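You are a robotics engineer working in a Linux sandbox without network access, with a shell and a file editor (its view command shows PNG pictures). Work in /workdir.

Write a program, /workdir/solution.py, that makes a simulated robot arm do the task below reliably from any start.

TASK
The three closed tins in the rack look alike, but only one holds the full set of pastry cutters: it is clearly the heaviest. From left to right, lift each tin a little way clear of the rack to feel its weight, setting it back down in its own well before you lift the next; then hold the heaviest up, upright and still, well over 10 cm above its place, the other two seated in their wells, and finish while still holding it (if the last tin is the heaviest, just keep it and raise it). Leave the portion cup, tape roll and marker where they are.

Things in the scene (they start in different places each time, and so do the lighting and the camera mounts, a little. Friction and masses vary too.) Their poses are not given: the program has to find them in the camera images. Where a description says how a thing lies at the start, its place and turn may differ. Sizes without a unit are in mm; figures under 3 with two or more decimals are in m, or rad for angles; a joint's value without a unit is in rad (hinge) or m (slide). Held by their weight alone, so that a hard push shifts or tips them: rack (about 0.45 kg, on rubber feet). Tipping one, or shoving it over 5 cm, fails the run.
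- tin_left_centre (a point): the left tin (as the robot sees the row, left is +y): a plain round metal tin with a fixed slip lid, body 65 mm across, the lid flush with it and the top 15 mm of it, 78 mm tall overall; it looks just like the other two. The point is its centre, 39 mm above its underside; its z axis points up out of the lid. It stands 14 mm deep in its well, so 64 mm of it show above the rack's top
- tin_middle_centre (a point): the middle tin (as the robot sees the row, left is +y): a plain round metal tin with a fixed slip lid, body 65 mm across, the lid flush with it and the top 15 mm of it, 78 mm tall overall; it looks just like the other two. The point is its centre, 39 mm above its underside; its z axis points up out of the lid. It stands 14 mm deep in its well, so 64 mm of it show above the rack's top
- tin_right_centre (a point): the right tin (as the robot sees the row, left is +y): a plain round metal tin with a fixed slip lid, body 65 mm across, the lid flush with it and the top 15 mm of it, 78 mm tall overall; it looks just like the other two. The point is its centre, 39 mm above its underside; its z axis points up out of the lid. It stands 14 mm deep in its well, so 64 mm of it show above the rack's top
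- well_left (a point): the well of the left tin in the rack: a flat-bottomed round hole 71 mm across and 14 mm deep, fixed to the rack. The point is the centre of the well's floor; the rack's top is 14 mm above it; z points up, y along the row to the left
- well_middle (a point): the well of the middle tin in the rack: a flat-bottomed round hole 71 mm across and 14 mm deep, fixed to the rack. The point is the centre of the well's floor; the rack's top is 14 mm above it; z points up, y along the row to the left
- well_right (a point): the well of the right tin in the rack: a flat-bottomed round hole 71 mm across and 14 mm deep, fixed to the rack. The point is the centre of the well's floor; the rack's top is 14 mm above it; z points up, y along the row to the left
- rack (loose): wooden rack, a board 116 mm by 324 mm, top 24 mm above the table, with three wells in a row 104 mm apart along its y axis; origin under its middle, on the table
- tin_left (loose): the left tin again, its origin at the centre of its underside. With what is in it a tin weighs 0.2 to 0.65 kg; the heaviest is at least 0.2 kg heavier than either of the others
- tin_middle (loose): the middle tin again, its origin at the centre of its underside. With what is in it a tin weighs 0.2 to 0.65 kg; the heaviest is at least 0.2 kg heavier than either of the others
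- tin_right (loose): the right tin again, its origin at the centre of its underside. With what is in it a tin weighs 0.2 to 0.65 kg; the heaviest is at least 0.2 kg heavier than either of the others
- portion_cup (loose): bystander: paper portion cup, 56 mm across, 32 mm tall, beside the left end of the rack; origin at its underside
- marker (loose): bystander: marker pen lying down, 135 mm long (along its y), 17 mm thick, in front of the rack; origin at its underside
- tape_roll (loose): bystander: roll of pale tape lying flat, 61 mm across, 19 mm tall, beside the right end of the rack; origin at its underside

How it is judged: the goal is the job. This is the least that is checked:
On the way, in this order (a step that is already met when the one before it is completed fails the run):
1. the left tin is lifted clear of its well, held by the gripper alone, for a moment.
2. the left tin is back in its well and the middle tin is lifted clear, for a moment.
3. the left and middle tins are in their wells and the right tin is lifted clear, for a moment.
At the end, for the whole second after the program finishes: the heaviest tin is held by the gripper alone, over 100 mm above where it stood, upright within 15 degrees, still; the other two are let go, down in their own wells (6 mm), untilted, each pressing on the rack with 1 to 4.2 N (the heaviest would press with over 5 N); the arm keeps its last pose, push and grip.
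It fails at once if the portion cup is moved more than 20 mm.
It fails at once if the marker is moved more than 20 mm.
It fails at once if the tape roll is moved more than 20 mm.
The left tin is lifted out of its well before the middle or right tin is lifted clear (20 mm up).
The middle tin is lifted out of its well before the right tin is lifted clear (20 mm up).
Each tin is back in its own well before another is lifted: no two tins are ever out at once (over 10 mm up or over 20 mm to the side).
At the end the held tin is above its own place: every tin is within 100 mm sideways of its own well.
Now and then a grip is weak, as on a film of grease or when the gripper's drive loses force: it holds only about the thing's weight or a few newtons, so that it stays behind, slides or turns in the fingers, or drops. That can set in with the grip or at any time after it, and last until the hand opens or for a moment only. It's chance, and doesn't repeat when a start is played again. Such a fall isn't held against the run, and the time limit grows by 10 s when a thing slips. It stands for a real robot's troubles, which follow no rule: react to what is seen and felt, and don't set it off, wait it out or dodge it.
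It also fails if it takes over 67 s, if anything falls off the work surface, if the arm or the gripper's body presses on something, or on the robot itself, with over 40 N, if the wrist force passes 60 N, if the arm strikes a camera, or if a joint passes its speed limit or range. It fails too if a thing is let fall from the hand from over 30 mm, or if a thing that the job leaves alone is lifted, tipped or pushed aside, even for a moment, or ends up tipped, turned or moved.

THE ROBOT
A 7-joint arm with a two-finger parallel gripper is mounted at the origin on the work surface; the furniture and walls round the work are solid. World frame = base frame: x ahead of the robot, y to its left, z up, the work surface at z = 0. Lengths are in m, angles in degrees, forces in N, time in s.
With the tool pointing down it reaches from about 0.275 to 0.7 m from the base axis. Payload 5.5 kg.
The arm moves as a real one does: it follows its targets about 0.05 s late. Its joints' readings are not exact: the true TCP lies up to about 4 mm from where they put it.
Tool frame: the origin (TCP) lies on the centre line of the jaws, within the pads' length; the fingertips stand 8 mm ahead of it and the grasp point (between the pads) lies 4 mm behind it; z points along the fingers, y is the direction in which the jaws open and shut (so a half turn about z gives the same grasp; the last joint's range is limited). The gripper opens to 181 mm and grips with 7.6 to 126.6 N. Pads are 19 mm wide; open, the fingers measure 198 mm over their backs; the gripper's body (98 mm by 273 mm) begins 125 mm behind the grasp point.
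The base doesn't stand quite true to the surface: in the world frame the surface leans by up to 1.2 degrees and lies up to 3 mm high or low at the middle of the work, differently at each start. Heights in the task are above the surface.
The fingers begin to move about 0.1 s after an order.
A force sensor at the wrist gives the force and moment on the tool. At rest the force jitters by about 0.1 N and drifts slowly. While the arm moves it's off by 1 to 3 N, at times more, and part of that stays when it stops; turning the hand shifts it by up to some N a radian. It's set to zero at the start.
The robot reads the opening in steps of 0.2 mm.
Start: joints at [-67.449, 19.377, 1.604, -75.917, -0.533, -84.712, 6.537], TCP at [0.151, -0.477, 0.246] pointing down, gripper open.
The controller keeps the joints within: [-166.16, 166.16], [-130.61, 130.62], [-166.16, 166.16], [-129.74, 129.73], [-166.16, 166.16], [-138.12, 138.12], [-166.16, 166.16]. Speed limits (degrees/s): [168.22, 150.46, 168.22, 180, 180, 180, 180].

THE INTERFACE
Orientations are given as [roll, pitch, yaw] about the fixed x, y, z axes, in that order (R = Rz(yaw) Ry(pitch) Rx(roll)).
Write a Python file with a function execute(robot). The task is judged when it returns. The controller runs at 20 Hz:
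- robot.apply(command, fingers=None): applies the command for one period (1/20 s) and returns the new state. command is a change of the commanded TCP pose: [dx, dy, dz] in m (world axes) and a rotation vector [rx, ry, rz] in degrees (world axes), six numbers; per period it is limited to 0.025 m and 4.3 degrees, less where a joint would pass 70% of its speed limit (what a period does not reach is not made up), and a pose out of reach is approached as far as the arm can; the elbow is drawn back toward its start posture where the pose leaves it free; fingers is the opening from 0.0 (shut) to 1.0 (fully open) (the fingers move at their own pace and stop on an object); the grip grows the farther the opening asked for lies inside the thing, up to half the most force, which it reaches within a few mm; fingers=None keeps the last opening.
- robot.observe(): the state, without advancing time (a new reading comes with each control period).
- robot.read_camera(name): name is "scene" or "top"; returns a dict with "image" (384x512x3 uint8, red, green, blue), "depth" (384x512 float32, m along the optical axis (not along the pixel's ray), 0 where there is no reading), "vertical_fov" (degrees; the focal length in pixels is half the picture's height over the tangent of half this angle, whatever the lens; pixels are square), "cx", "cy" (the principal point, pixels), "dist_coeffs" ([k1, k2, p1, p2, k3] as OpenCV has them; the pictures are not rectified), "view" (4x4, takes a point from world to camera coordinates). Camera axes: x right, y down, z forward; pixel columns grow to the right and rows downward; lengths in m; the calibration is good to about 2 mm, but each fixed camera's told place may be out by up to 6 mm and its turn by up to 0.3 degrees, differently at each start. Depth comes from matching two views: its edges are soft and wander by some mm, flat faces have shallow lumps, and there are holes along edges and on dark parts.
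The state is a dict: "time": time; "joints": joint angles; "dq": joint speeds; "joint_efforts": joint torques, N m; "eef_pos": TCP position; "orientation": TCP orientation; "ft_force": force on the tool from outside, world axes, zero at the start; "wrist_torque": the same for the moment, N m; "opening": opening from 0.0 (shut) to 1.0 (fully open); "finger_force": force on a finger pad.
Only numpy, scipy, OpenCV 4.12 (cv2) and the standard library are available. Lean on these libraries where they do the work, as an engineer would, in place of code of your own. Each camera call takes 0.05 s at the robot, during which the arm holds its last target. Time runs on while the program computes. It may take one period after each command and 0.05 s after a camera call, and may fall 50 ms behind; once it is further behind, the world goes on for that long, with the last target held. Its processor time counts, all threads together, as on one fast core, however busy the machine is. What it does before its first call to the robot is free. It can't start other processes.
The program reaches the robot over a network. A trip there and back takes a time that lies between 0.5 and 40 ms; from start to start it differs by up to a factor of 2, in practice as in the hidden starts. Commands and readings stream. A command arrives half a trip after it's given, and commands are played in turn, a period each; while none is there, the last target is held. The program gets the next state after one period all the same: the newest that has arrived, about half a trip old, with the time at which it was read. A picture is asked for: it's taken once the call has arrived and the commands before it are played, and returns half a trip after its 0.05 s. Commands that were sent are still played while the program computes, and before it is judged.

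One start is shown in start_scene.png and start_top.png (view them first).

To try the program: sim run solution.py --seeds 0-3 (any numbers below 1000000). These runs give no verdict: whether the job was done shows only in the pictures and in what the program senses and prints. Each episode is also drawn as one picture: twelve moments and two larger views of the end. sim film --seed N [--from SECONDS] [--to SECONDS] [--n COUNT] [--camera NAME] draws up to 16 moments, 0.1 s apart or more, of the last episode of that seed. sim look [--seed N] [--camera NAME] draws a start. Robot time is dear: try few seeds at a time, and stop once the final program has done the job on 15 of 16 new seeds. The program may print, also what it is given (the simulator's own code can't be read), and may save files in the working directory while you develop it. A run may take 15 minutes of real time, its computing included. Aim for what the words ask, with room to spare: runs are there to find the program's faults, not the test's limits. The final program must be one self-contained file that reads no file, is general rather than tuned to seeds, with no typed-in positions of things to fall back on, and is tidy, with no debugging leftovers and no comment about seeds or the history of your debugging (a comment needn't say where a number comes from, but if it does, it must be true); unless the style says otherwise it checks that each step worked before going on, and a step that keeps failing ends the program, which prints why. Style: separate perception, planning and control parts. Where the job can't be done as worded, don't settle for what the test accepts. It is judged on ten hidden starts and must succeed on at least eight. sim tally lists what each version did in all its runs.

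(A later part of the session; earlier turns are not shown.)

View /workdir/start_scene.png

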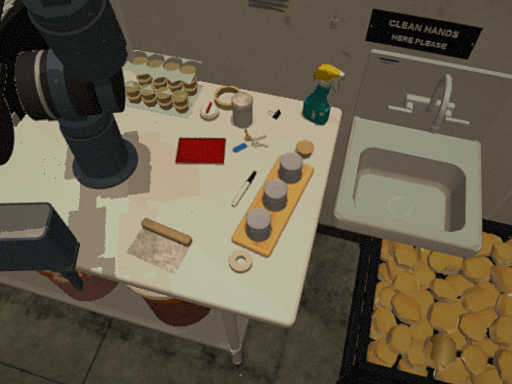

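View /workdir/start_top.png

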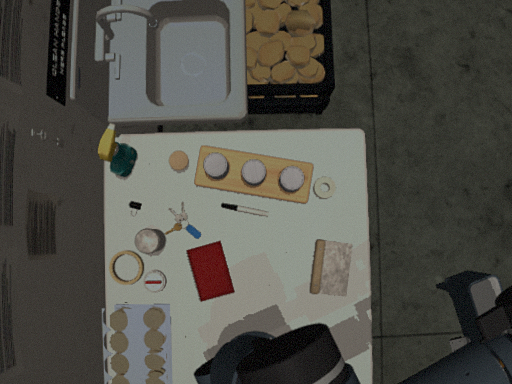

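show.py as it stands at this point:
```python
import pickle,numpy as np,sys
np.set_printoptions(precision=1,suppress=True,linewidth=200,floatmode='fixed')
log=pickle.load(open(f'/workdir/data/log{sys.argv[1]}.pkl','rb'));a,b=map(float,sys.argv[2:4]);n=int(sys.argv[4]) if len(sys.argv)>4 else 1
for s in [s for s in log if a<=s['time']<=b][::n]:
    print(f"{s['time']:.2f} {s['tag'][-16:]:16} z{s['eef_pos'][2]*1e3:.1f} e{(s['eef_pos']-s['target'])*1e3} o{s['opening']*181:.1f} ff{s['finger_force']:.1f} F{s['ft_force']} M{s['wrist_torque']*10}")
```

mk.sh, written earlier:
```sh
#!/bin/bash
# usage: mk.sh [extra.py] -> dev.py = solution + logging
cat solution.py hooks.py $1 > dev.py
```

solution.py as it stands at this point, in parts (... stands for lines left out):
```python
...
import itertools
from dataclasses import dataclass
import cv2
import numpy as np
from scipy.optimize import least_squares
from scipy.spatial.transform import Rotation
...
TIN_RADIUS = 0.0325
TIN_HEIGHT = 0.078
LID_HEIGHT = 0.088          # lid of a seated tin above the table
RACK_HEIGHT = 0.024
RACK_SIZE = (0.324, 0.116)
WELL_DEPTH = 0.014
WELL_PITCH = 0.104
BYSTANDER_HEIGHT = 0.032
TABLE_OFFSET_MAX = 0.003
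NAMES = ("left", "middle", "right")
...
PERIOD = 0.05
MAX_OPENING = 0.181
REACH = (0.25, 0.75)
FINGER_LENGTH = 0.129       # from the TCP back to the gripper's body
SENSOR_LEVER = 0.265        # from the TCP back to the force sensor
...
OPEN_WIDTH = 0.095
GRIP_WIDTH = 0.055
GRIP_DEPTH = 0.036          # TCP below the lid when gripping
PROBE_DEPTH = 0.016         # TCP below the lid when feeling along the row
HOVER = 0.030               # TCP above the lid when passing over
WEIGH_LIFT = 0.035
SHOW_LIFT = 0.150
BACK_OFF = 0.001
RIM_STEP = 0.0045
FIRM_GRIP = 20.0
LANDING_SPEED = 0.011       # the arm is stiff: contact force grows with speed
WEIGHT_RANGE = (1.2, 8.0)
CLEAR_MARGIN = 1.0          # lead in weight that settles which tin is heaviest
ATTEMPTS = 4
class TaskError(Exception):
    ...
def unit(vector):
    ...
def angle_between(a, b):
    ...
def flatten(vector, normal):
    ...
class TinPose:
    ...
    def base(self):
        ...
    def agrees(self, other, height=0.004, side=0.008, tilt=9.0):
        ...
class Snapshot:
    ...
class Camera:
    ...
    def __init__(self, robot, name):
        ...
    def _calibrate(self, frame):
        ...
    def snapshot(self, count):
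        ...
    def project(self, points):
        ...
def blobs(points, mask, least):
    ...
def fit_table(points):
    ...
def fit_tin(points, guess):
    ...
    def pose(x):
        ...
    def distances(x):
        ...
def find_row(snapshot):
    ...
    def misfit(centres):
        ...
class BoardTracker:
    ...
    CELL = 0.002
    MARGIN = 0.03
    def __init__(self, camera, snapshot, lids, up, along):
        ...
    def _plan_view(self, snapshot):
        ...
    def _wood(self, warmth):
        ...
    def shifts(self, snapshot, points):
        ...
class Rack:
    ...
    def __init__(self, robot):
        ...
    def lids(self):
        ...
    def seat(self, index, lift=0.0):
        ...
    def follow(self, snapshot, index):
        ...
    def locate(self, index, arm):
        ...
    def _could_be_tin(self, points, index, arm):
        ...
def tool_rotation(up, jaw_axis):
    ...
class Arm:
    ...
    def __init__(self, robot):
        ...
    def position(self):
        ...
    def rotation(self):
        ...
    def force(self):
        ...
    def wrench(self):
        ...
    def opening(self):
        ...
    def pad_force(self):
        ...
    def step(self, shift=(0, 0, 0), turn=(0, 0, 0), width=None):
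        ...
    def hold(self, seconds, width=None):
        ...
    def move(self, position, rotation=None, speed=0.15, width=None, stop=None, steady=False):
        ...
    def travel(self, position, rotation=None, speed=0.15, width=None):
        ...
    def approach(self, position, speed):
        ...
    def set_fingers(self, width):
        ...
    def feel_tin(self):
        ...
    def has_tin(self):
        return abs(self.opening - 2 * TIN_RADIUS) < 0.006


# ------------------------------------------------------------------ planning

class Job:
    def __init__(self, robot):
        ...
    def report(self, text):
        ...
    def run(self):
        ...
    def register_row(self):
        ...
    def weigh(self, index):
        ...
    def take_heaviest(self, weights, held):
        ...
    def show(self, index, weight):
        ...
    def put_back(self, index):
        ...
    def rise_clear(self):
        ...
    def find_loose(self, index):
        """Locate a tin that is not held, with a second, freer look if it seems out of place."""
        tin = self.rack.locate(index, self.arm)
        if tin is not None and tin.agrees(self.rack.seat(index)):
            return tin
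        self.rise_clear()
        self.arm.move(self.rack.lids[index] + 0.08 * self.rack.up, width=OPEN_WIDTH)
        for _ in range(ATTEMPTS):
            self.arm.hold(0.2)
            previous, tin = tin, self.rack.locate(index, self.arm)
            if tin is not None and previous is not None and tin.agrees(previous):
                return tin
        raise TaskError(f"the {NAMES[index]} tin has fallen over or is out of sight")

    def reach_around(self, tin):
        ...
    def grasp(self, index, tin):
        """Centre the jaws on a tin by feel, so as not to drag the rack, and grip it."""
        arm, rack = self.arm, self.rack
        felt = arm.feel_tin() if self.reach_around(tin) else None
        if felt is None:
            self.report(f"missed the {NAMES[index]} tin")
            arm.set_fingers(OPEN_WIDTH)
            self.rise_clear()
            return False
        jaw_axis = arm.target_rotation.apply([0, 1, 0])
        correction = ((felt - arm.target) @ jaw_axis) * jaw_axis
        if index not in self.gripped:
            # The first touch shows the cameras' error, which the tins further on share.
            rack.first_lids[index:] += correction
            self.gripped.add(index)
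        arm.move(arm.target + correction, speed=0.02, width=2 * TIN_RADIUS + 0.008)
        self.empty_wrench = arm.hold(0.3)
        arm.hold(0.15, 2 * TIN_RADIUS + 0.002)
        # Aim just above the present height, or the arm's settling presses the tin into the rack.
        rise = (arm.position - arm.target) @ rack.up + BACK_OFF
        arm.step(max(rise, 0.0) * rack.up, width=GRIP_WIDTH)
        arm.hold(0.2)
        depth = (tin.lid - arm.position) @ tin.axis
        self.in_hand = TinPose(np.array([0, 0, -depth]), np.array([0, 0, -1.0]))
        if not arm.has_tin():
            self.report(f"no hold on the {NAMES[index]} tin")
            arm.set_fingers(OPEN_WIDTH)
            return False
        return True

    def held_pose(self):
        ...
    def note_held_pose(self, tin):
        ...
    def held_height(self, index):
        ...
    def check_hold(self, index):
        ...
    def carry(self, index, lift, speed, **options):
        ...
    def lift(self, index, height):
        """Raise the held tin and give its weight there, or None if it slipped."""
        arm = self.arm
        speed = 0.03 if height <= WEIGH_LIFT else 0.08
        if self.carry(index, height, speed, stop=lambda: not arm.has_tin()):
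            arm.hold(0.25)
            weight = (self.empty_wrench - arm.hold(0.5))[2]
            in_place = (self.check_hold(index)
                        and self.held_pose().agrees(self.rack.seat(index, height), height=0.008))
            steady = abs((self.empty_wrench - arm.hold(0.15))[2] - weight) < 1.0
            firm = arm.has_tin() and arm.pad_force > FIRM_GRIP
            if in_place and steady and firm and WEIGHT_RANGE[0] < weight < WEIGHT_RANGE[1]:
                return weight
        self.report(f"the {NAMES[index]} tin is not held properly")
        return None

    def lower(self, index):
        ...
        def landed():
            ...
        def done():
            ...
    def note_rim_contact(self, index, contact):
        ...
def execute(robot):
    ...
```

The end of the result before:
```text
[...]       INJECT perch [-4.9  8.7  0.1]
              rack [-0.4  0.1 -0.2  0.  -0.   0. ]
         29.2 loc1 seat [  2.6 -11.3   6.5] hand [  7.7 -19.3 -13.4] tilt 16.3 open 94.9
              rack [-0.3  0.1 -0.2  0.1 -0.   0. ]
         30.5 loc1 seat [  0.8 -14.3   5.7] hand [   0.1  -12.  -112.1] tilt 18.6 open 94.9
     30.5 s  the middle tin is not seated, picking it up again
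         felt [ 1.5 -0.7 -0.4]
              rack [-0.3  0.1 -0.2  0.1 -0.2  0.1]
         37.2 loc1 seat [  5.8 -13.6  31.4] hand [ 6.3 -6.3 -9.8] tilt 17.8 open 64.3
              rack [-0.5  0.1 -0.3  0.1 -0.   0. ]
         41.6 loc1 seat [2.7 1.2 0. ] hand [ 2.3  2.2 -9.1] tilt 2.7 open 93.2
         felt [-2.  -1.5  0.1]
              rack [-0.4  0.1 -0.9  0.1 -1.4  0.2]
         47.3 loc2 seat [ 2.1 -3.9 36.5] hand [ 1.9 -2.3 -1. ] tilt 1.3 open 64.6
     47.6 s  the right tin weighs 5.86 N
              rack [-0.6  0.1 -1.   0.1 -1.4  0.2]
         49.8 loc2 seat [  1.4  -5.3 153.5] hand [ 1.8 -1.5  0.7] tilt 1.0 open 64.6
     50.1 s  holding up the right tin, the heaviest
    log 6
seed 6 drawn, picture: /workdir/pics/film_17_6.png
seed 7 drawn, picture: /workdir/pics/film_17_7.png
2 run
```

```bash
cd /workdir; cat rimlog.py - > f2.py <<'E'
_lift=Job.lift;CNT=[0];DROP=[None];HIGH=[0]
def lift(self,i,h):
    CNT[0]+=1;z=self.rack.lids[i][2]-GRIP_DEPTH
    if CNT[0]==1:DROP[0]=[z+.022,3]
    if h>.1:
        HIGH[0]+=1
        if HIGH[0]==1:DROP[0]=[z+.12,6]
    return _lift(self,i,h)
Job.lift=lift
_st2=Arm.step
def st2(self,shift=(0,0,0),turn=(0,0,0),width=None):
    d=DROP[0]
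    if d and self.position[2]>d[0]:
        d[1]-=1;width=0.066
        if d[1]<0:width=GRIP_WIDTH;DROP[0]=None;print('  INJECT drop')
    _st2(self,shift,turn,width)
Arm.step=st2
E
./mk.sh f2.py; sim run dev.py --seeds 8-9 | grep -v " rack "
```

```text
seed 8: ran (69.61 s, 0.28 s of it while the program computed)
  peaks (forces smoothed over 0.04 s; joint_speed as a share of its limit): {'wrist_N': 27.33, 'joint_speed': 0.46}
  printed:
         felt [0.5 2.4 0.4]
         felt [-1.3 -0.4  0.4]
      INJECT drop
         14.8 loc0 seat [2.1 0.9 3.5] hand [  0.8   0.6 -34.3] tilt 2.4 open 63.6
     15.1 s  the left tin is not held properly
         15.4 loc0 seat [-0.7  2.4 -0.5] hand [ -2.2   2.2 -38.6] tilt 5.7 open 93.0
         felt [-0.7 -0.1  0.2]
         20.5 loc0 seat [1.9 1.8 1.4] hand [  1.4   1.8 -36.6] tilt 4.3 open 64.1
     20.9 s  the left tin is not held properly
         21.3 loc0 seat [-2.3 -0.6 -0. ] hand [ -3.2  -0.6 -38.2] tilt 4.9 open 93.2
         felt [-1.7 -0.7  0. ]
         26.3 loc0 seat [ 1.5  0.4 36. ] hand [ 1.   0.5 -0.6] tilt 2.5 open 62.9
     26.6 s  the left tin weighs 5.75 N
         30.0 loc0 seat [-0.3  1.6  0.1] hand [-0.5  1.8 -4.5] tilt 5.7 open 92.8
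         felt [-0.9  0.3  0.2]
         35.8 loc1 seat [ 1.5  0.7 36.2] hand [ 1.   0.8 -0. ] tilt 2.5 open 64.4
     36.1 s  the middle tin weighs 2.14 N
         39.6 loc1 seat [ 2.  -2.2  0.6] hand [ 0.4 -1.7 -0.3] tilt 0.9 open 93.2
         felt [1.7 0.  0.8]
         45.4 loc2 seat [-0.4 -0.  36.6] hand [-1.   0.2 -0.6] tilt 1.3 open 63.9
     45.7 s  the right tin weighs 2.56 N
         49.2 loc2 seat [-0.4 -0.1 -0.1] hand [-0.2  0.3 -1.9] tilt 3.8 open 93.2
         felt [ 0.1 -0.3  0.5]
         56.1 loc0 seat [ 2.8  1.  36.1] hand [ 2.5  0.7 -0.6] tilt 1.1 open 62.9
     56.5 s  the left tin weighs 5.61 N
      INJECT drop
     58.8 s  the left tin is not held properly
         59.2 loc0 seat [ 1.7 -0.4  0.8] hand [   1.2   -0.4 -151.5] tilt 2.6 open 93.3
         felt [-0.  -0.5  0.2]
         65.4 loc0 seat [ 2.2  0.  35.6] hand [ 1.7  0.1 -0.9] tilt 1.8 open 62.9
     65.8 s  the left tin weighs 5.17 N
         68.0 loc0 seat [ -0.9  -0.6 150.1] hand [-2.5 -1.  -1.4] tilt 4.3 open 62.9
     68.3 s  holding up the left tin, the heaviest
    log 9
seed 9: ran (62.28 s, 0.3 s of it while the program computed)
  peaks (forces smoothed over 0.04 s; joint_speed as a share of its limit): {'wrist_N': 9.19, 'joint_speed': 0.45}
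  printed:
         felt [ 1.  -5.1  0.4]
         felt [-0.  -0.3  0.4]
      INJECT drop
         14.3 loc0 seat [-1.   0.6  3.1] hand [ -2.3   0.5 -34.6] tilt 4.0 open 63.0
     14.7 s  the left tin is not held properly
         15.0 loc0 seat [-0.2  1.4  0.9] hand [ -2.3   1.3 -37.5] tilt 1.6 open 92.5
         felt [ 0.8 -0.4  0.2]
         20.0 loc0 seat [-1.2  0.8  0.8] hand [ -1.9   0.9 -36.3] tilt 1.8 open 63.4
     20.4 s  the left tin is not held properly
         20.7 loc0 seat [-0.6 -0.2 -0.1] hand [ -1.4  -0.6 -37.1] tilt 1.7 open 92.6
         felt [-0.  -0.3  0.2]
         26.0 loc0 seat [-3.3  1.8 36.3] hand [-3.9  1.7 -0.3] tilt 3.9 open 62.9
     26.3 s  the left tin weighs 5.74 N
         29.8 loc0 seat [-2.1  1.   0.6] hand [-1.9  1.4 -0.6] tilt 2.1 open 92.5
         felt [-1.4  0.  -0.1]
         35.5 loc1 seat [ 1.9 -1.3 35.8] hand [ 1.2 -1.2 -1.1] tilt 1.8 open 64.3
     35.8 s  the middle tin weighs 3.19 N
         39.4 loc1 seat [-2.  -1.2  0.4] hand [-1.8 -0.9 -1.2] tilt 1.5 open 92.8
         felt [ 0.6 -0.1  1.1]
         45.0 loc2 seat [ 1.5 -1.5 35.4] hand [ 0.8 -1.4 -0.9] tilt 1.5 open 63.2
     45.4 s  the right tin weighs 3.00 N
         48.9 loc2 seat [ 0.8 -2.  -0.2] hand [ 0.9 -1.7 -1.2] tilt 2.9 open 92.6
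         felt [-0.2 -0.3  0.4]
         55.9 loc0 seat [-3.2  1.9 35.8] hand [-3.7  1.8 -0.5] tilt 3.9 open 62.9
     56.2 s  the left tin weighs 5.58 N
      INJECT drop
     58.6 s  the left tin is not held properly
         59.0 loc None
         59.6 loc None
         60.0 loc None
         60.4 loc None
         60.8 loc None
    Stopped: the left tin has fallen over or is out of sight
    log 8
seed 8 drawn, picture: /workdir/pics/film_19_8.png
seed 9 drawn, picture: /workdir/pics/film_19_9.png
2 run
```

```bash
cd /workdir; sim film --seed 9 --from 57.8 --to 59.4 --n 12; python show.py 9 12 21.5 2 | cut -c1-110
```

View /workdir/pics/film_19_9.png

```text
picture: /workdir/pics/part_0_9.png
12.00 grasp            z51.4 e[ 0.9 -0.1  0.4] o73.5 ff0.0 F[-0.4  0.8  0.1] M[ 0.3 -0.2  0.2]
12.10 grasp            z51.3 e[ 0.2 -0.3  0.3] o73.0 ff0.0 F[-0.8  0.7 -0.2] M[0.2 0.0 0.1]
12.20 grasp            z51.5 e[-0.1 -0.3  0.5] o73.0 ff0.0 F[-0.8  0.6 -0.0] M[ 0.2 -0.0  0.2]
12.30 grasp            z51.5 e[ 0.1 -0.2  0.6] o73.0 ff0.0 F[-0.6  0.7  0.1] M[ 0.2 -0.2  0.2]
12.40 grasp            z51.4 e[ 0.1 -0.3  0.4] o73.0 ff0.0 F[-0.3  0.5  0.1] M[ 0.2 -0.2  0.1]
12.50 grasp            z51.3 e[-0.0 -0.3  0.3] o73.0 ff0.0 F[-0.4  0.6  0.1] M[ 0.2 -0.1  0.2]
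12.60 grasp            z51.3 e[ 0.0 -0.3 -1.0] o68.8 ff0.0 F[-0.5  0.5  0.0] M[ 0.3 -0.2  0.0]
12.70 grasp            z52.1 e[ 0.6 -0.1 -0.2] o66.4 ff0.0 F[-0.2  0.6  0.0] M[ 0.2 -0.2  0.1]
12.80 grasp            z52.7 e[0.9 0.2 0.3] o63.9 ff63.3 F[-0.2  0.6 -5.5] M[ 0.2 -0.1  0.1]
12.90 lift             z52.6 e[ 1.1  0.2 -0.3] o63.9 ff63.3 F[-0.1  0.8 -5.6] M[ 0.4 -0.2  0.1]
13.00 lift             z53.0 e[ 0.2 -0.2 -1.7] o63.9 ff63.3 F[ 0.1  0.5 -6.2] M[ 0.3 -0.2  0.1]
13.10 lift             z54.4 e[-1.4 -0.8 -3.1] o63.9 ff63.3 F[-0.4  1.0 -6.2] M[ 0.2 -0.4  0.2]
13.20 lift             z56.8 e[-3.4 -1.6 -4.4] o63.9 ff63.3 F[-0.4  0.9 -6.5] M[ 0.3 -0.5  0.1]
13.30 lift             z60.8 e[-3.4 -1.6 -4.6] o63.9 ff63.3 F[-0.4  1.3 -5.6] M[0.1 0.3 0.1]
13.40 lift             z66.2 e[-1.6 -1.0 -3.9] o63.9 ff63.3 F[-0.6  0.8 -5.8] M[ 0.4 -0.6  0.2]
13.50 lift             z71.3 e[-0.8 -0.6 -3.3] o63.9 ff63.3 F[-0.1  0.3 -5.7] M[ 0.3 -0.3  0.1]
13.60 lift             z76.0 e[-0.5 -0.4 -2.9] o63.9 ff63.3 F[-0.3  0.8 -5.5] M[ 0.3 -0.3  0.1]
13.70 lift             z80.3 e[-0.2 -0.4 -2.2] o64.4 ff11.0 F[-0.5  1.0 -5.8] M[ 0.4 -0.1  0.2]
13.80 lift             z84.1 e[ 0.2 -0.3 -1.2] o65.8 ff5.1 F[1.0 2.5 2.7] M[-1.1 15.8  0.1]
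13.90 lift             z86.6 e[ 0.2 -0.2 -0.5] o63.7 ff63.3 F[ 0.4  1.3 -5.2] M[ 0.8 -2.1  0.1]
14.00 lift             z87.8 e[-0.0 -0.2  0.1] o63.6 ff63.3 F[-0.2  1.0 -5.5] M[ 0.2 -0.1  0.1]
14.10 lift             z88.1 e[ 0.0 -0.3  0.5] o63.6 ff63.3 F[-0.4  1.1 -5.7] M[ 0.2 -0.1  0.1]
14.20 lift             z88.1 e[ 0.1 -0.2  0.4] o63.6 ff63.3 F[-0.3  0.9 -5.8] M[ 0.3 -0.2  0.1]
14.30 lift             z88.0 e[ 0.2 -0.2  0.3] o63.6 ff63.3 F[-0.3  0.9 -5.7] M[ 0.2 -0.2  0.1]
14.40 lift             z88.1 e[ 0.4 -0.1  0.4] o63.6 ff63.3 F[ 0.0  0.9 -5.9] M[ 0.3 -0.4  0.1]
14.50 lift             z88.4 e[ 0.6 -0.0  0.8] o63.6 ff63.3 F[-0.0  1.0 -5.7] M[ 0.3 -0.2  0.2]
14.60 lift             z88.7 e[0.8 0.0 1.0] o63.6 ff63.3 F[-0.1  1.0 -5.7] M[ 0.3 -0.2  0.1]
14.70 lift             z88.8 e[1.0 0.1 1.1] o63.6 ff63.3 F[-0.2  0.9 -5.7] M[ 0.2 -0.1  0.1]
14.97 lift             z88.8 e[1.1 0.2 1.1] o63.6 ff63.3 F[-0.3  0.9 -5.9] M[ 0.1 -0.1  0.1]
15.07 lift             z88.8 e[1.1 0.2 1.1] o63.6 ff63.3 F[-0.1  0.8 -6.0] M[ 0.4 -0.1  0.1]
15.17 back/set_fingers z88.7 e[1.2 0.2 1.1] o63.6 ff63.3 F[ 0.1  0.9 -5.6] M[ 0.5 -0.4  0.0]
15.27 back/set_fingers z88.8 e[1.4 0.2 1.1] o71.1 ff0.0 F[ 1.3  1.9 -0.4] M[ 0.8 -1.4  0.1]
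15.37 back/set_fingers z89.2 e[1.6 0.2 1.6] o89.3 ff0.0 F[0.0 1.2 0.2] M[ 0.5 -0.5  0.1]
15.64 asp/reach_around z88.6 e[ 0.3 -0.2  2.3] o94.9 ff0.0 F[-0.3  0.9  0.0] M[ 0.2 -0.2  0.1]
15.74 asp/reach_around z87.4 e[ 0.2 -0.3 11.1] o94.9 ff0.0 F[-0.6  0.5  0.9] M[-0.0  0.7  0.1]
15.84 asp/reach_around z78.9 e[ 2.5  0.5 16.6] o94.9 ff0.0 F[-0.1  0.2  1.1] M[ 0.4 -0.5  0.1]
15.94 asp/reach_around z63.7 e[ 1.1 -0.3 11.3] o94.9 ff0.0 F[ 0.1  0.4 -0.3] M[ 0.2 -0.0  0.1]
16.04 grasp/feel_tin   z52.4 e[-0.9 -1.2  1.5] o94.9 ff0.0 F[-1.0 -0.0 -1.5] M[0.1 0.1 0.2]
16.14 grasp/feel_tin   z50.3 e[-1.3 -1.4 -0.6] o94.9 ff0.0 F[-0.2  0.6  0.6] M[ 0.2 -0.5  0.1]
16.24 grasp/feel_tin   z50.3 e[-1.3 -1.4 -0.6] o93.7 ff0.0 F[-0.4  0.4  0.2] M[ 0.3 -0.4  0.2]
16.34 grasp/feel_tin   z50.3 e[-1.1 -1.4 -0.6] o91.4 ff0.0 F[-0.3  0.7  0.2] M[ 0.3 -0.4  0.2]
16.44 grasp/feel_tin   z50.3 e[-0.9 -1.3 -0.7] o89.0 ff0.0 F[-0.5  0.7  0.2] M[ 0.3 -0.2  0.2]
16.54 grasp/feel_tin   z50.3 e[-0.9 -1.3 -0.6] o86.6 ff0.0 F[-0.6  0.8  0.1] M[ 0.2 -0.2  0.2]
16.64 grasp/feel_tin   z50.3 e[-0.9 -1.3 -0.7] o84.3 ff0.0 F[-0.6  0.9  0.0] M[ 0.2 -0.3  0.1]
16.74 grasp/feel_tin   z50.3 e[-0.9 -1.3 -0.6] o81.9 ff0.0 F[-0.5  0.8  0.1] M[ 0.2 -0.2  0.2]
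16.84 grasp/feel_tin   z50.3 e[-0.9 -1.3 -0.6] o79.4 ff0.0 F[-0.8  0.8 -0.2] M[ 0.2 -0.0  0.2]
16.94 grasp/feel_tin   z50.7 e[-0.8 -0.9 -0.2] o77.0 ff0.0 F[-0.5  0.9 -0.1] M[ 0.2 -0.1  0.1]
17.04 grasp/feel_tin   z51.1 e[-0.7 -0.8  0.1] o74.5 ff0.0 F[-0.5  0.8  0.2] M[ 0.2 -0.3  0.2]
17.14 grasp/feel_tin   z51.3 e[-0.6 -0.7  0.3] o72.3 ff0.0 F[-0.4  0.9  0.0] M[ 0.2 -0.1  0.1]
17.24 grasp/feel_tin   z51.3 e[-0.6 -0.7  0.3] o69.8 ff0.0 F[-0.4  0.5  0.3] M[-0.2 -0.2  0.2]
17.34 grasp/feel_tin   z51.1 e[-0.7 -0.2  0.2] o67.4 ff0.0 F[-0.3  1.0  0.1] M[ 0.4 -0.2  0.1]
17.44 grasp/feel_tin   z51.1 e[-0.7 -0.1  0.2] o65.0 ff1.1 F[-2.3  0.8  0.8] M[ 0.2  5.8 -0.1]
17.54 grasp/feel_tin   z51.2 e[-0.6 -0.1  0.2] o63.7 ff63.3 F[-3.8  1.1  1.0] M[0.9 9.2 0.2]
17.64 grasp            z51.2 e[-0.2 -0.0  0.2] o69.7 ff0.0 F[-0.5  0.8 -0.2] M[ 0.3 -0.3  0.1]
17.74 grasp            z51.2 e[0.2 0.0 0.2] o72.6 ff0.0 F[-0.6  0.9 -0.2] M[ 0.2 -0.1  0.2]
17.84 grasp            z51.4 e[0.6 0.1 0.5] o73.0 ff0.0 F[-0.3  0.8 -0.2] M[ 0.3 -0.2  0.1]
17.94 grasp            z52.0 e[1.0 0.3 1.0] o73.0 ff0.0 F[-0.2  0.6  0.0] M[ 0.3 -0.1  0.1]
18.04 grasp            z52.1 e[1.1 0.2 1.2] o73.0 ff0.0 F[-0.8  0.6 -0.1] M[-0.0  0.6  0.1]
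18.14 grasp            z52.1 e[1.3 0.4 1.1] o73.0 ff0.0 F[-0.4  0.6 -0.2] M[ 0.2 -0.1  0.2]
18.24 grasp            z52.1 e[1.3 0.4 1.1] o73.0 ff0.0 F[-0.2  0.6 -0.1] M[ 0.2 -0.1  0.1]
18.34 grasp            z52.1 e[1.4 0.4 1.2] o72.1 ff0.0 F[-0.4  0.3 -0.1] M[-0.2 -0.1  0.2]
18.44 grasp            z52.2 e[ 1.3  1.0 -0.9] o67.6 ff0.0 F[-0.2  0.5 -0.6] M[ 0.1 -0.1  0.1]
18.54 grasp            z53.2 e[1.2 1.2 0.1] o63.7 ff63.3 F[-0.3  0.7 -5.0] M[0.4 0.1 0.2]
18.64 lift             z53.4 e[0.7 1.0 0.1] o63.7 ff63.2 F[-0.3  0.7 -5.8] M[0.2 0.3 0.2]
18.74 lift             z53.5 e[ 0.1  0.5 -1.0] o63.2 ff19.9 F[ 0.4  1.9 -1.2] M[ 3.0 -3.7  0.1]
18.84 lift             z54.3 e[-0.8 -0.3 -2.4] o63.4 ff5.3 F[ 2.3  1.6 -0.4] M[ 1.8 -8.5  0.3]
18.94 lift             z56.3 e[-2.6 -1.5 -3.7] o63.4 ff5.2 F[ 1.3  1.2 -1.1] M[ 1.1 -7.0  0.2]
19.04 lift             z60.2 e[-2.5 -1.2 -3.8] o63.4 ff5.2 F[-2.1  0.1 -0.6] M[-0.4  3.3 -0.2]
19.14 lift             z64.9 e[-1.6 -0.6 -3.6] o63.7 ff5.0 F[-2.9  0.0  0.1] M[-0.7  5.4  0.0]
19.24 lift             z69.7 e[-1.0 -0.5 -3.4] o64.1 ff5.2 F[-2.4  1.1 -0.6] M[-0.5  5.6 -0.0]
19.34 lift             z74.5 e[-0.6 -0.5 -3.0] o64.1 ff5.2 F[-2.2  0.3 -0.1] M[-0.7  6.6 -0.0]
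19.44 lift             z79.0 e[-0.4 -0.4 -2.5] o64.3 ff5.2 F[-3.0  0.9  0.1] M[-0.7  6.8  0.0]
19.54 lift             z82.9 e[-0.1 -0.3 -1.8] o64.3 ff5.2 F[-2.0  0.5 -0.4] M[-0.6  6.9 -0.0]
19.64 lift             z86.0 e[-0.0 -0.3 -1.0] o64.3 ff5.2 F[-3.1  1.0  0.1] M[-0.7  7.1  0.1]
19.74 lift             z88.1 e[ 0.1 -0.2 -0.2] o64.1 ff5.2 F[-3.0  0.7  0.1] M[-0.7  6.6  0.1]
19.84 lift             z88.9 e[ 0.2 -0.2  0.5] o64.1 ff5.2 F[-2.8  0.6 -0.1] M[-0.6  6.4  0.2]
19.94 lift             z89.0 e[ 0.2 -0.2  0.6] o64.1 ff5.2 F[-3.1  0.5  0.0] M[-0.7  7.0  0.1]
20.04 lift             z89.0 e[ 0.2 -0.2  0.6] o64.1 ff5.2 F[-3.4  0.5  0.5] M[-0.8  7.8  0.0]
20.14 lift             z88.9 e[ 0.2 -0.2  0.6] o64.1 ff5.2 F[-3.5  0.5  0.6] M[-0.7  7.7  0.1]
20.24 lift             z89.0 e[ 0.2 -0.2  0.6] o64.1 ff5.2 F[-3.4  0.4  0.4] M[-0.9  7.8  0.1]
20.34 lift             z88.9 e[ 0.3 -0.2  0.6] o64.1 ff5.2 F[-3.4  0.3  0.6] M[-0.9  7.8  0.1]
20.44 lift             z88.9 e[ 0.3 -0.2  0.6] o64.1 ff5.2 F[-3.5  0.4  0.5] M[-0.9  7.9  0.0]
20.54 lift             z88.9 e[ 0.3 -0.2  0.5] o64.1 ff5.2 F[-3.4  0.3  0.6] M[-0.7  7.7  0.1]
20.89 lift             z88.9 e[ 0.3 -0.2  0.6] o64.1 ff5.2 F[-3.5  0.4  0.5] M[-0.8  7.7  0.1]
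20.99 back/set_fingers z88.9 e[ 0.3 -0.1  0.5] o64.1 ff5.2 F[-3.5  0.4  0.5] M[-1.0  7.7  0.0]
21.09 back/set_fingers z88.9 e[ 0.4 -0.1  0.5] o65.0 ff0.5 F[-0.9  0.7 -1.2] M[0.1 1.6 0.3]
21.19 back/set_fingers z88.9 e[ 0.3 -0.1  0.5] o81.0 ff0.0 F[-0.7  0.6 -0.2] M[ 0.2 -0.2  0.2]
21.29 back/set_fingers z89.1 e[ 0.6 -0.1  0.7] o93.2 ff0.0 F[-0.5  0.5 -0.1] M[ 0.1 -0.2  0.1]
```

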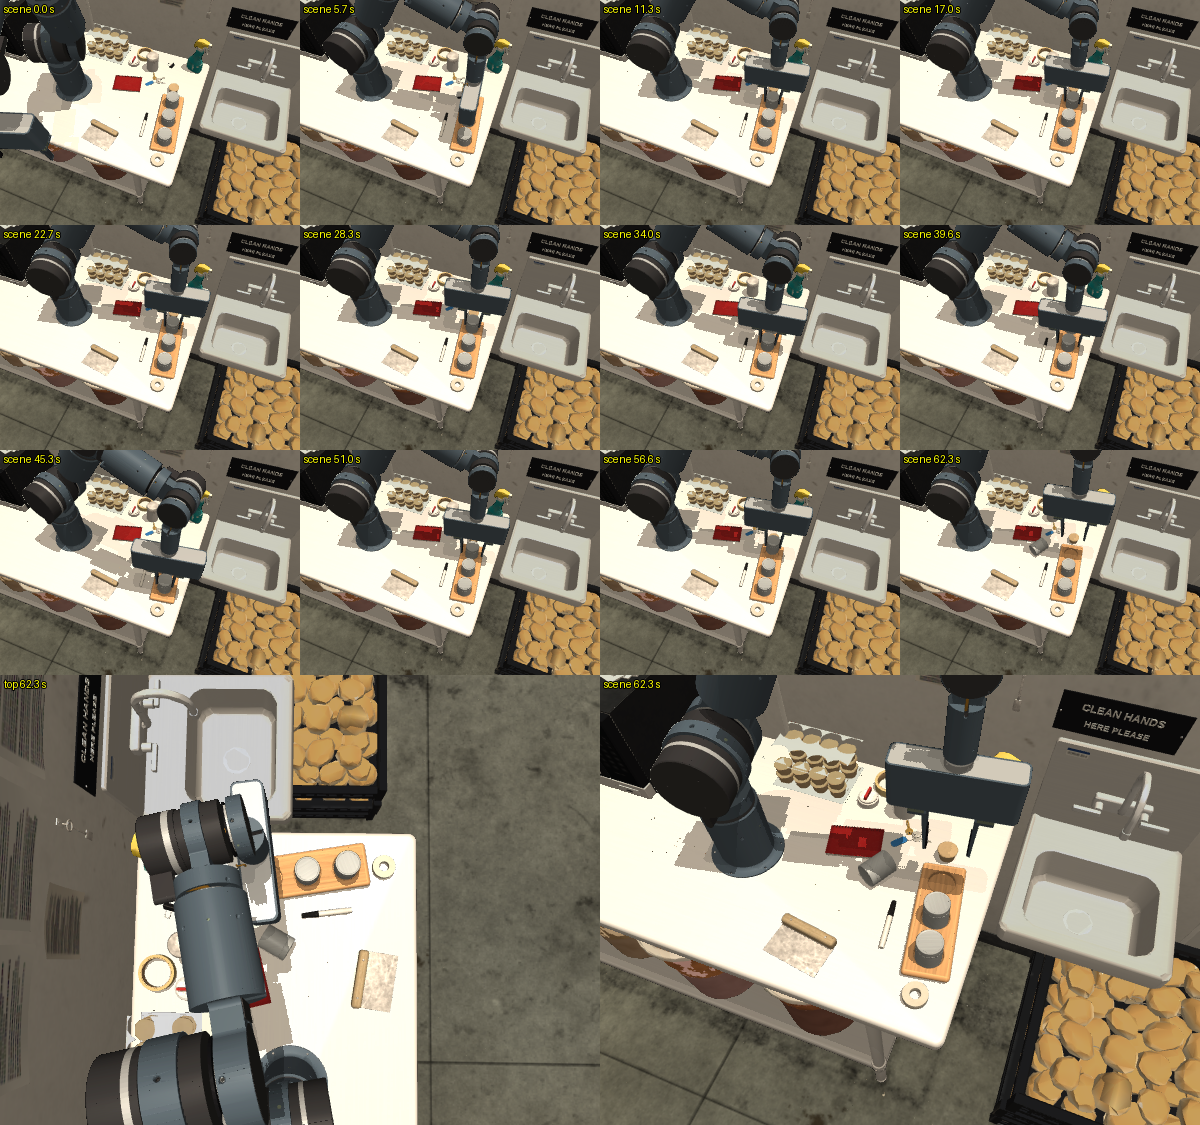

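```bash
cd /workdir; python show.py 8 17.6 20.2 3 | cut -c1-110; python - <<'E'
s=open('solution.py').read()
def rep(a,b):
    global s
    assert s.count(a)==1,a
    s=s.replace(a,b)
rep("""TIN_RADIUS) < 0.006
""","""TIN_RADIUS) < 0.006

    def grips_firmly(self):
        return self.has_tin() and self.pad_force > FIRM_GRIP
""")
rep("stop=lambda: not arm.has_tin()):","stop=lambda: not arm.grips_firmly()):")
rep("""            firm = arm.has_tin() and arm.pad_force > FIRM_GRIP
            if in_place and steady and firm and""","""            if in_place and steady and arm.grips_firmly() and""")
rep("""        arm.hold(0.2)
        depth =""","""        arm.hold(0.25)
        depth =""")
open('solution.py','w').write(s)
E
./mk.sh rimlog.py; sim run dev.py --seeds 10-17 | grep -v -E " rack |felt"
```

View /workdir/pics/part_0_9.png

```text
17.64 grasp            z53.6 e[0.7 0.8 0.8] o73.0 ff0.0 F[-0.3 -0.6  0.0] M[ 0.4 -0.2  0.0]
17.79 grasp            z53.6 e[0.8 0.7 0.8] o73.0 ff0.0 F[-0.3 -0.5  0.1] M[ 0.4 -0.4  0.0]
17.94 grasp            z53.7 e[-0.1 -0.0 -0.9] o67.7 ff0.0 F[-0.2 -0.6 -0.4] M[ 0.3 -0.4 -0.0]
18.09 grasp            z54.4 e[-0.2 -0.2 -0.2] o62.9 ff63.3 F[-1.7 -0.3  0.8] M[0.8 2.9 0.1]
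18.24 lift             z54.6 e[-0.0 -0.1 -1.4] o62.9 ff47.3 F[ 1.6  0.3 -2.4] M[ 2.2 -4.8  0.0]
18.39 lift             z57.1 e[-0.2 -0.1 -2.6] o63.2 ff24.2 F[ 0.8 -0.4 -2.5] M[ 1.0 -4.9  0.1]
18.54 lift             z62.3 e[-0.1 -0.4 -3.1] o63.2 ff24.1 F[-0.3 -0.7 -6.0] M[ 0.0 -1.4 -0.1]
18.69 lift             z68.6 e[-0.4 -0.3 -3.5] o63.7 ff24.1 F[-1.0 -0.9 -2.7] M[-0.3  3.1 -0.1]
18.84 lift             z75.6 e[-0.0 -0.4 -3.1] o63.9 ff24.1 F[-1.6 -0.4 -2.1] M[-0.2  3.3 -0.2]
18.99 lift             z82.0 e[ 0.1 -0.3 -2.3] o63.9 ff24.1 F[-1.7 -0.6 -2.5] M[-0.2  3.5 -0.2]
19.14 lift             z86.9 e[ 0.1 -0.2 -1.2] o63.7 ff24.1 F[-1.8 -1.2 -2.2] M[-0.1  3.3 -0.1]
19.29 lift             z89.6 e[ 0.1 -0.2  0.2] o63.4 ff24.1 F[-1.3 -0.8 -2.4] M[-0.2  3.2 -0.2]
19.44 lift             z90.0 e[ 0.1 -0.2  0.6] o63.4 ff24.1 F[-1.5 -0.6 -2.2] M[-0.2  3.9 -0.1]
19.59 lift             z90.0 e[ 0.1 -0.2  0.5] o63.4 ff24.1 F[-2.0 -0.7 -1.1] M[-0.3  5.7 -0.2]
19.74 lift             z90.0 e[ 0.2 -0.3  0.6] o63.4 ff24.1 F[-2.6 -0.8 -0.0] M[-0.5  7.6 -0.3]
19.89 lift             z90.0 e[ 0.2 -0.2  0.6] o63.4 ff24.1 F[-2.9 -0.8  0.4] M[-0.6  8.5 -0.1]
20.04 lift             z90.0 e[ 0.2 -0.2  0.5] o63.4 ff24.1 F[-2.9 -0.7  0.7] M[-0.7  8.4 -0.1]
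seed 10: ran (38.05 s, 0.19 s of it while the program computed)
  peaks (forces smoothed over 0.04 s; joint_speed as a share of its limit): {'wrist_N': 7.48, 'joint_speed': 0.44}
  printed:
         14.6 loc0 seat [ 6.7  1.3 36.7] hand [ 5.   1.8 -1.4] tilt 3.4 open 64.4
     14.9 s  the left tin weighs 2.63 N
         18.5 loc0 seat [1.4 1.1 0.6] hand [ 1.5  1.5 -1.4] tilt 1.3 open 93.5
         24.2 loc1 seat [ 4.6  0.6 37.2] hand [3.8 1.3 0.2] tilt 0.6 open 64.4
     24.5 s  the middle tin weighs 2.74 N
         28.1 loc1 seat [-2.3 -2.2 -0.4] hand [-2.1 -1.8 -2.1] tilt 7.2 open 93.5
         33.9 loc2 seat [ 2.1 -2.5 37.1] hand [-0.6 -1.8 -1. ] tilt 3.1 open 64.3
     34.2 s  the right tin weighs 5.80 N
         36.4 loc2 seat [  2.8  -2.2 153.3] hand [-0.2 -0.1 -0.3] tilt 1.1 open 64.3
     36.7 s  holding up the right tin, the heaviest
    log 11
seed 11: ran (47.35 s, 0.15 s of it while the program computed)
  peaks (forces smoothed over 0.04 s; joint_speed as a share of its limit): {'wrist_N': 22.66, 'joint_speed': 0.46}
  printed:
         14.1 loc0 seat [ 2.  -1.7 36.4] hand [ 0.7 -1.9 -0.3] tilt 1.5 open 64.3
     14.5 s  the left tin weighs 3.13 N
         18.0 loc0 seat [ 0.7  0.4 -0.2] hand [ 0.9  0.9 -0.7] tilt 1.8 open 92.8
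         23.7 loc1 seat [ 1.9  1.5 36.7] hand [ 1.7  1.5 -1. ] tilt 3.7 open 63.4
     24.1 s  the middle tin weighs 5.63 N
         27.6 loc1 seat [-2.6 -0.6  0.3] hand [-2.4 -0.1 -2. ] tilt 2.1 open 92.6
         33.5 loc2 seat [ 0.9  0.2 35.9] hand [0.7 0.3 0.1] tilt 0.6 open 63.2
     33.8 s  the right tin weighs 3.08 N
         37.4 loc2 seat [-0.6 -0.1 -0. ] hand [-0.4  0.7 -0.5] tilt 2.7 open 92.6
         43.1 loc1 seat [ 2.7  1.2 35.8] hand [ 2.6  1.1 -0.7] tilt 2.5 open 63.4
     43.5 s  the middle tin weighs 5.33 N
         45.7 loc1 seat [ -0.6   2.5 151.8] hand [-0.6  1.5  0.3] tilt 2.6 open 63.4
     46.0 s  holding up the middle tin, the heaviest
    log 12
seed 12: ran (38.62 s, 0.19 s of it while the program computed)
  peaks (forces smoothed over 0.04 s; joint_speed as a share of its limit): {'wrist_N': 8.7, 'joint_speed': 0.45}
  printed:
         15.0 loc0 seat [ 3.  -1.2 37.5] hand [ 2.5 -1.6 -1.1] tilt 1.2 open 64.4
     15.3 s  the left tin weighs 1.99 N
         18.9 loc0 seat [-1.   0.2  0.1] hand [-0.8  0.6 -2.4] tilt 6.4 open 92.8
         24.6 loc1 seat [-0.5  1.5 37.3] hand [-0.3  1.4 -0.1] tilt 0.9 open 63.9
     25.0 s  the middle tin weighs 3.28 N
         28.5 loc1 seat [-0.4  0.1  0.4] hand [-0.2  0.5 -1.6] tilt 4.2 open 92.6
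         34.4 loc2 seat [ 0.6 -0.7 31.2] hand [ 0.9 -0.8 -5.8] tilt 1.7 open 63.0
     34.7 s  the right tin weighs 6.39 N
         36.9 loc2 seat [ -1.3  -1.1 151. ] hand [ 0.4 -2.3 -5.6] tilt 1.1 open 63.0
     37.3 s  holding up the right tin, the heaviest
    log 10
seed 13: ran (52.03 s, 0.21 s of it while the program computed)
  peaks (forces smoothed over 0.04 s; joint_speed as a share of its limit): {'wrist_N': 26.06, 'joint_speed': 0.45}
  printed:
     12.6 s  the left tin is not held properly
         12.9 loc0 seat [ 1.2  0.6 -0.6] hand [ 0.2  1.1 -2.8] tilt 2.4 open 93.2
         17.9 loc0 seat [ 4.  -1.3 35.5] hand [ 3.2 -0.9 -0.7] tilt 2.6 open 63.0
     18.2 s  the left tin weighs 5.18 N
         21.7 loc0 seat [ 2.5  1.9 -0. ] hand [ 2.5  2.5 -0.9] tilt 3.8 open 93.0
         27.4 loc1 seat [-0.4 -0.  35.7] hand [-1.   0.5 -1.8] tilt 1.1 open 63.4
     27.7 s  the middle tin weighs 2.31 N
         31.3 loc1 seat [-1.1 -1.3  0.5] hand [-0.9 -0.5 -1.7] tilt 1.3 open 93.0
         37.0 loc2 seat [ 5.1  0.9 35.3] hand [ 4.5  1.5 -1.9] tilt 1.9 open 63.0
     37.3 s  the right tin weighs 3.47 N
         40.9 loc2 seat [-0.8 -1.2 -0.6] hand [-0.8 -0.7 -3.8] tilt 3.2 open 92.8
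         47.9 loc0 seat [ 3.9 -0.2 35.2] hand [ 3.6 -0.1 -1.5] tilt 2.9 open 63.0
     48.2 s  the left tin weighs 5.35 N
         50.4 loc0 seat [  5.    1.7 150.1] hand [ 3.   2.7 -1.7] tilt 1.0 open 63.0
     50.7 s  holding up the left tin, the heaviest
    log 13
seed 14: ran (48.78 s, 0.42 s of it while the program computed)
  peaks (forces smoothed over 0.04 s; joint_speed as a share of its limit): {'wrist_N': 8.26, 'joint_speed': 0.46}
  printed:
         14.1 loc0 seat [ 1.4 -1.7 37.8] hand [ 0.7 -1.8 -0.1] tilt 1.7 open 63.4
     14.5 s  the left tin weighs 6.05 N
         18.1 loc0 seat [-1.  -0.1  0.4] hand [-0.9  0.5 -1.6] tilt 4.6 open 92.6
         23.8 loc1 seat [ 1.5 -1.  35.4] hand [ 1.5 -0.9 -1.7] tilt 1.8 open 64.3
     24.4 s  the middle tin weighs 2.13 N
         28.0 loc1 seat [0.8 1.  0.4] hand [ 0.8  0.6 -1.3] tilt 4.5 open 92.8
         33.8 loc2 seat [-2.3  1.  35.9] hand [-2.4  1.1 -1.1] tilt 3.2 open 63.2
     34.1 s  the right tin weighs 3.10 N
         37.7 loc2 seat [-0.5 -0.5  0. ] hand [-0.3 -0.2 -1.6] tilt 4.7 open 92.6
         44.6 loc0 seat [ 0.4 -1.4 36.6] hand [ 0.7 -1.1 -0.3] tilt 1.1 open 63.4
     44.9 s  the left tin weighs 6.17 N
         47.1 loc0 seat [ -1.3  -0.6 151.5] hand [-0.6 -1.3 -0.3] tilt 2.4 open 63.4
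     47.4 s  holding up the left tin, the heaviest
    log 15
seed 15: ran (47.63 s, 0.08 s of it while the program computed)
  peaks (forces smoothed over 0.04 s; joint_speed as a share of its limit): {'wrist_N': 6.75, 'joint_speed': 0.45}
  printed:
         14.5 loc0 seat [ 2.6  1.5 37.1] hand [1.4 2.2 0.7] tilt 1.4 open 64.6
     14.8 s  the left tin weighs 3.29 N
         18.4 loc0 seat [-0.9  0.3  0.5] hand [-0.8  0.8  0.4] tilt 1.8 open 92.8
         24.2 loc1 seat [ 1.5  0.7 35. ] hand [ 1.3  1.6 -1.2] tilt 1.9 open 64.6
     24.5 s  the middle tin weighs 6.36 N
         28.1 loc1 seat [-0.2  0.6 -0.9] hand [-0.1  1.5 -1.7] tilt 4.2 open 92.8
         33.8 loc2 seat [ 1.1  0.5 34.9] hand [ 0.9  1.4 -0.8] tilt 3.5 open 63.0
     34.1 s  the right tin weighs 2.33 N
         37.7 loc2 seat [-0.3 -2.3  0.1] hand [-0.1 -1.4 -0.2] tilt 1.5 open 92.5
         43.4 loc1 seat [ 2.3 -1.9 35.1] hand [ 2.2 -1.6 -0.7] tilt 2.2 open 64.6
     43.8 s  the middle tin weighs 5.67 N
         46.0 loc1 seat [  1.8  -3.2 151.1] hand [ 1.6 -0.4  0.2] tilt 1.8 open 64.6
     46.3 s  holding up the middle tin, the heaviest
    log 14
seed 16: ran (47.21 s, 0.15 s of it while the program computed)
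  peaks (forces smoothed over 0.04 s; joint_speed as a share of its limit): {'wrist_N': 16.25, 'joint_speed': 0.45}
  printed:
         14.4 loc0 seat [ 6.7  0.1 36.1] hand [ 5.3 -0.3 -1.9] tilt 0.8 open 64.6
     14.7 s  the left tin weighs 2.81 N
         18.2 loc0 seat [1.  0.8 0.2] hand [ 1.1  1.4 -1.7] tilt 4.6 open 93.2
         23.9 loc1 seat [ 3.3 -1.9 35.1] hand [ 2.9 -1.9 -1.5] tilt 1.0 open 63.0
     24.2 s  the middle tin weighs 6.01 N
         27.7 loc1 seat [-1.   0.3 -0.5] hand [-0.9  1.  -1.8] tilt 7.2 open 93.0
         33.5 loc2 seat [ 2.3 -1.3 36.5] hand [ 1.9 -1.4 -2.3] tilt 1.6 open 63.6
     33.8 s  the right tin weighs 2.47 N
         37.3 loc2 seat [-0.  -0.2 -0.8] hand [ 0.1  0.1 -4.3] tilt 1.3 open 93.0
         43.0 loc1 seat [ 1.6 -1.6 35.3] hand [ 1.2 -1.8 -1.1] tilt 0.4 open 63.0
     43.4 s  the middle tin weighs 6.19 N
         45.6 loc1 seat [  4.2   0.2 149.2] hand [ 3.1 -0.9 -2.2] tilt 2.2 open 63.0
     45.9 s  holding up the middle tin, the heaviest
    log 16
seed 17: ran (48.36 s, 0.12 s of it while the program computed)
  peaks (forces smoothed over 0.04 s; joint_speed as a share of its limit): {'wrist_N': 14.69, 'joint_speed': 0.45}
  printed:
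         14.3 loc0 seat [ 1.6 -4.8 37. ] hand [ 0.4 -4.1  0.1] tilt 3.3 open 63.2
     14.6 s  the left tin weighs 6.12 N
         18.1 loc0 seat [0.  0.5 0.6] hand [ 0.1  1.  -0.1] tilt 0.8 open 93.0
         23.9 loc1 seat [ 3.4  3.  35.5] hand [ 3.2  3.9 -1.3] tilt 1.1 open 62.9
     24.2 s  the middle tin weighs 2.23 N
         27.7 loc1 seat [-0.7  2.7  0.2] hand [-0.5  3.  -1.1] tilt 2.5 open 92.8
         33.5 loc2 seat [-1.3 -4.1 36.9] hand [-1.4 -3.2 -0.3] tilt 4.5 open 64.4
     33.8 s  the right tin weighs 2.15 N
         37.3 loc2 seat [-0.1 -1.   0.4] hand [ 0.2 -0.5 -1.4] tilt 2.3 open 93.2
         44.2 loc0 seat [ 0.8 -4.2 36.8] hand [ 0.9 -3.8  0.4] tilt 2.4 open 63.2
     44.5 s  the left tin weighs 5.72 N
         46.7 loc0 seat [ -0.9  -3.9 150.2] hand [-1.  -1.2 -1.2] tilt 0.7 open 63.2
     47.0 s  holding up the left tin, the heaviest
    log 17
seed 10 drawn, picture: /workdir/pics/film_27_10.png
seed 11 drawn, picture: /workdir/pics/film_27_11.png
seed 12 drawn, picture: /workdir/pics/film_27_12.png
seed 13 drawn, picture: /workdir/pics/film_27_13.png
seed 14 drawn, picture: /workdir/pics/film_27_14.png
seed 15 drawn, picture: /workdir/pics/film_27_15.png
seed 16 drawn, picture: /workdir/pics/film_27_16.png
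seed 17 drawn, picture: /workdir/pics/film_27_17.png
8 run
```

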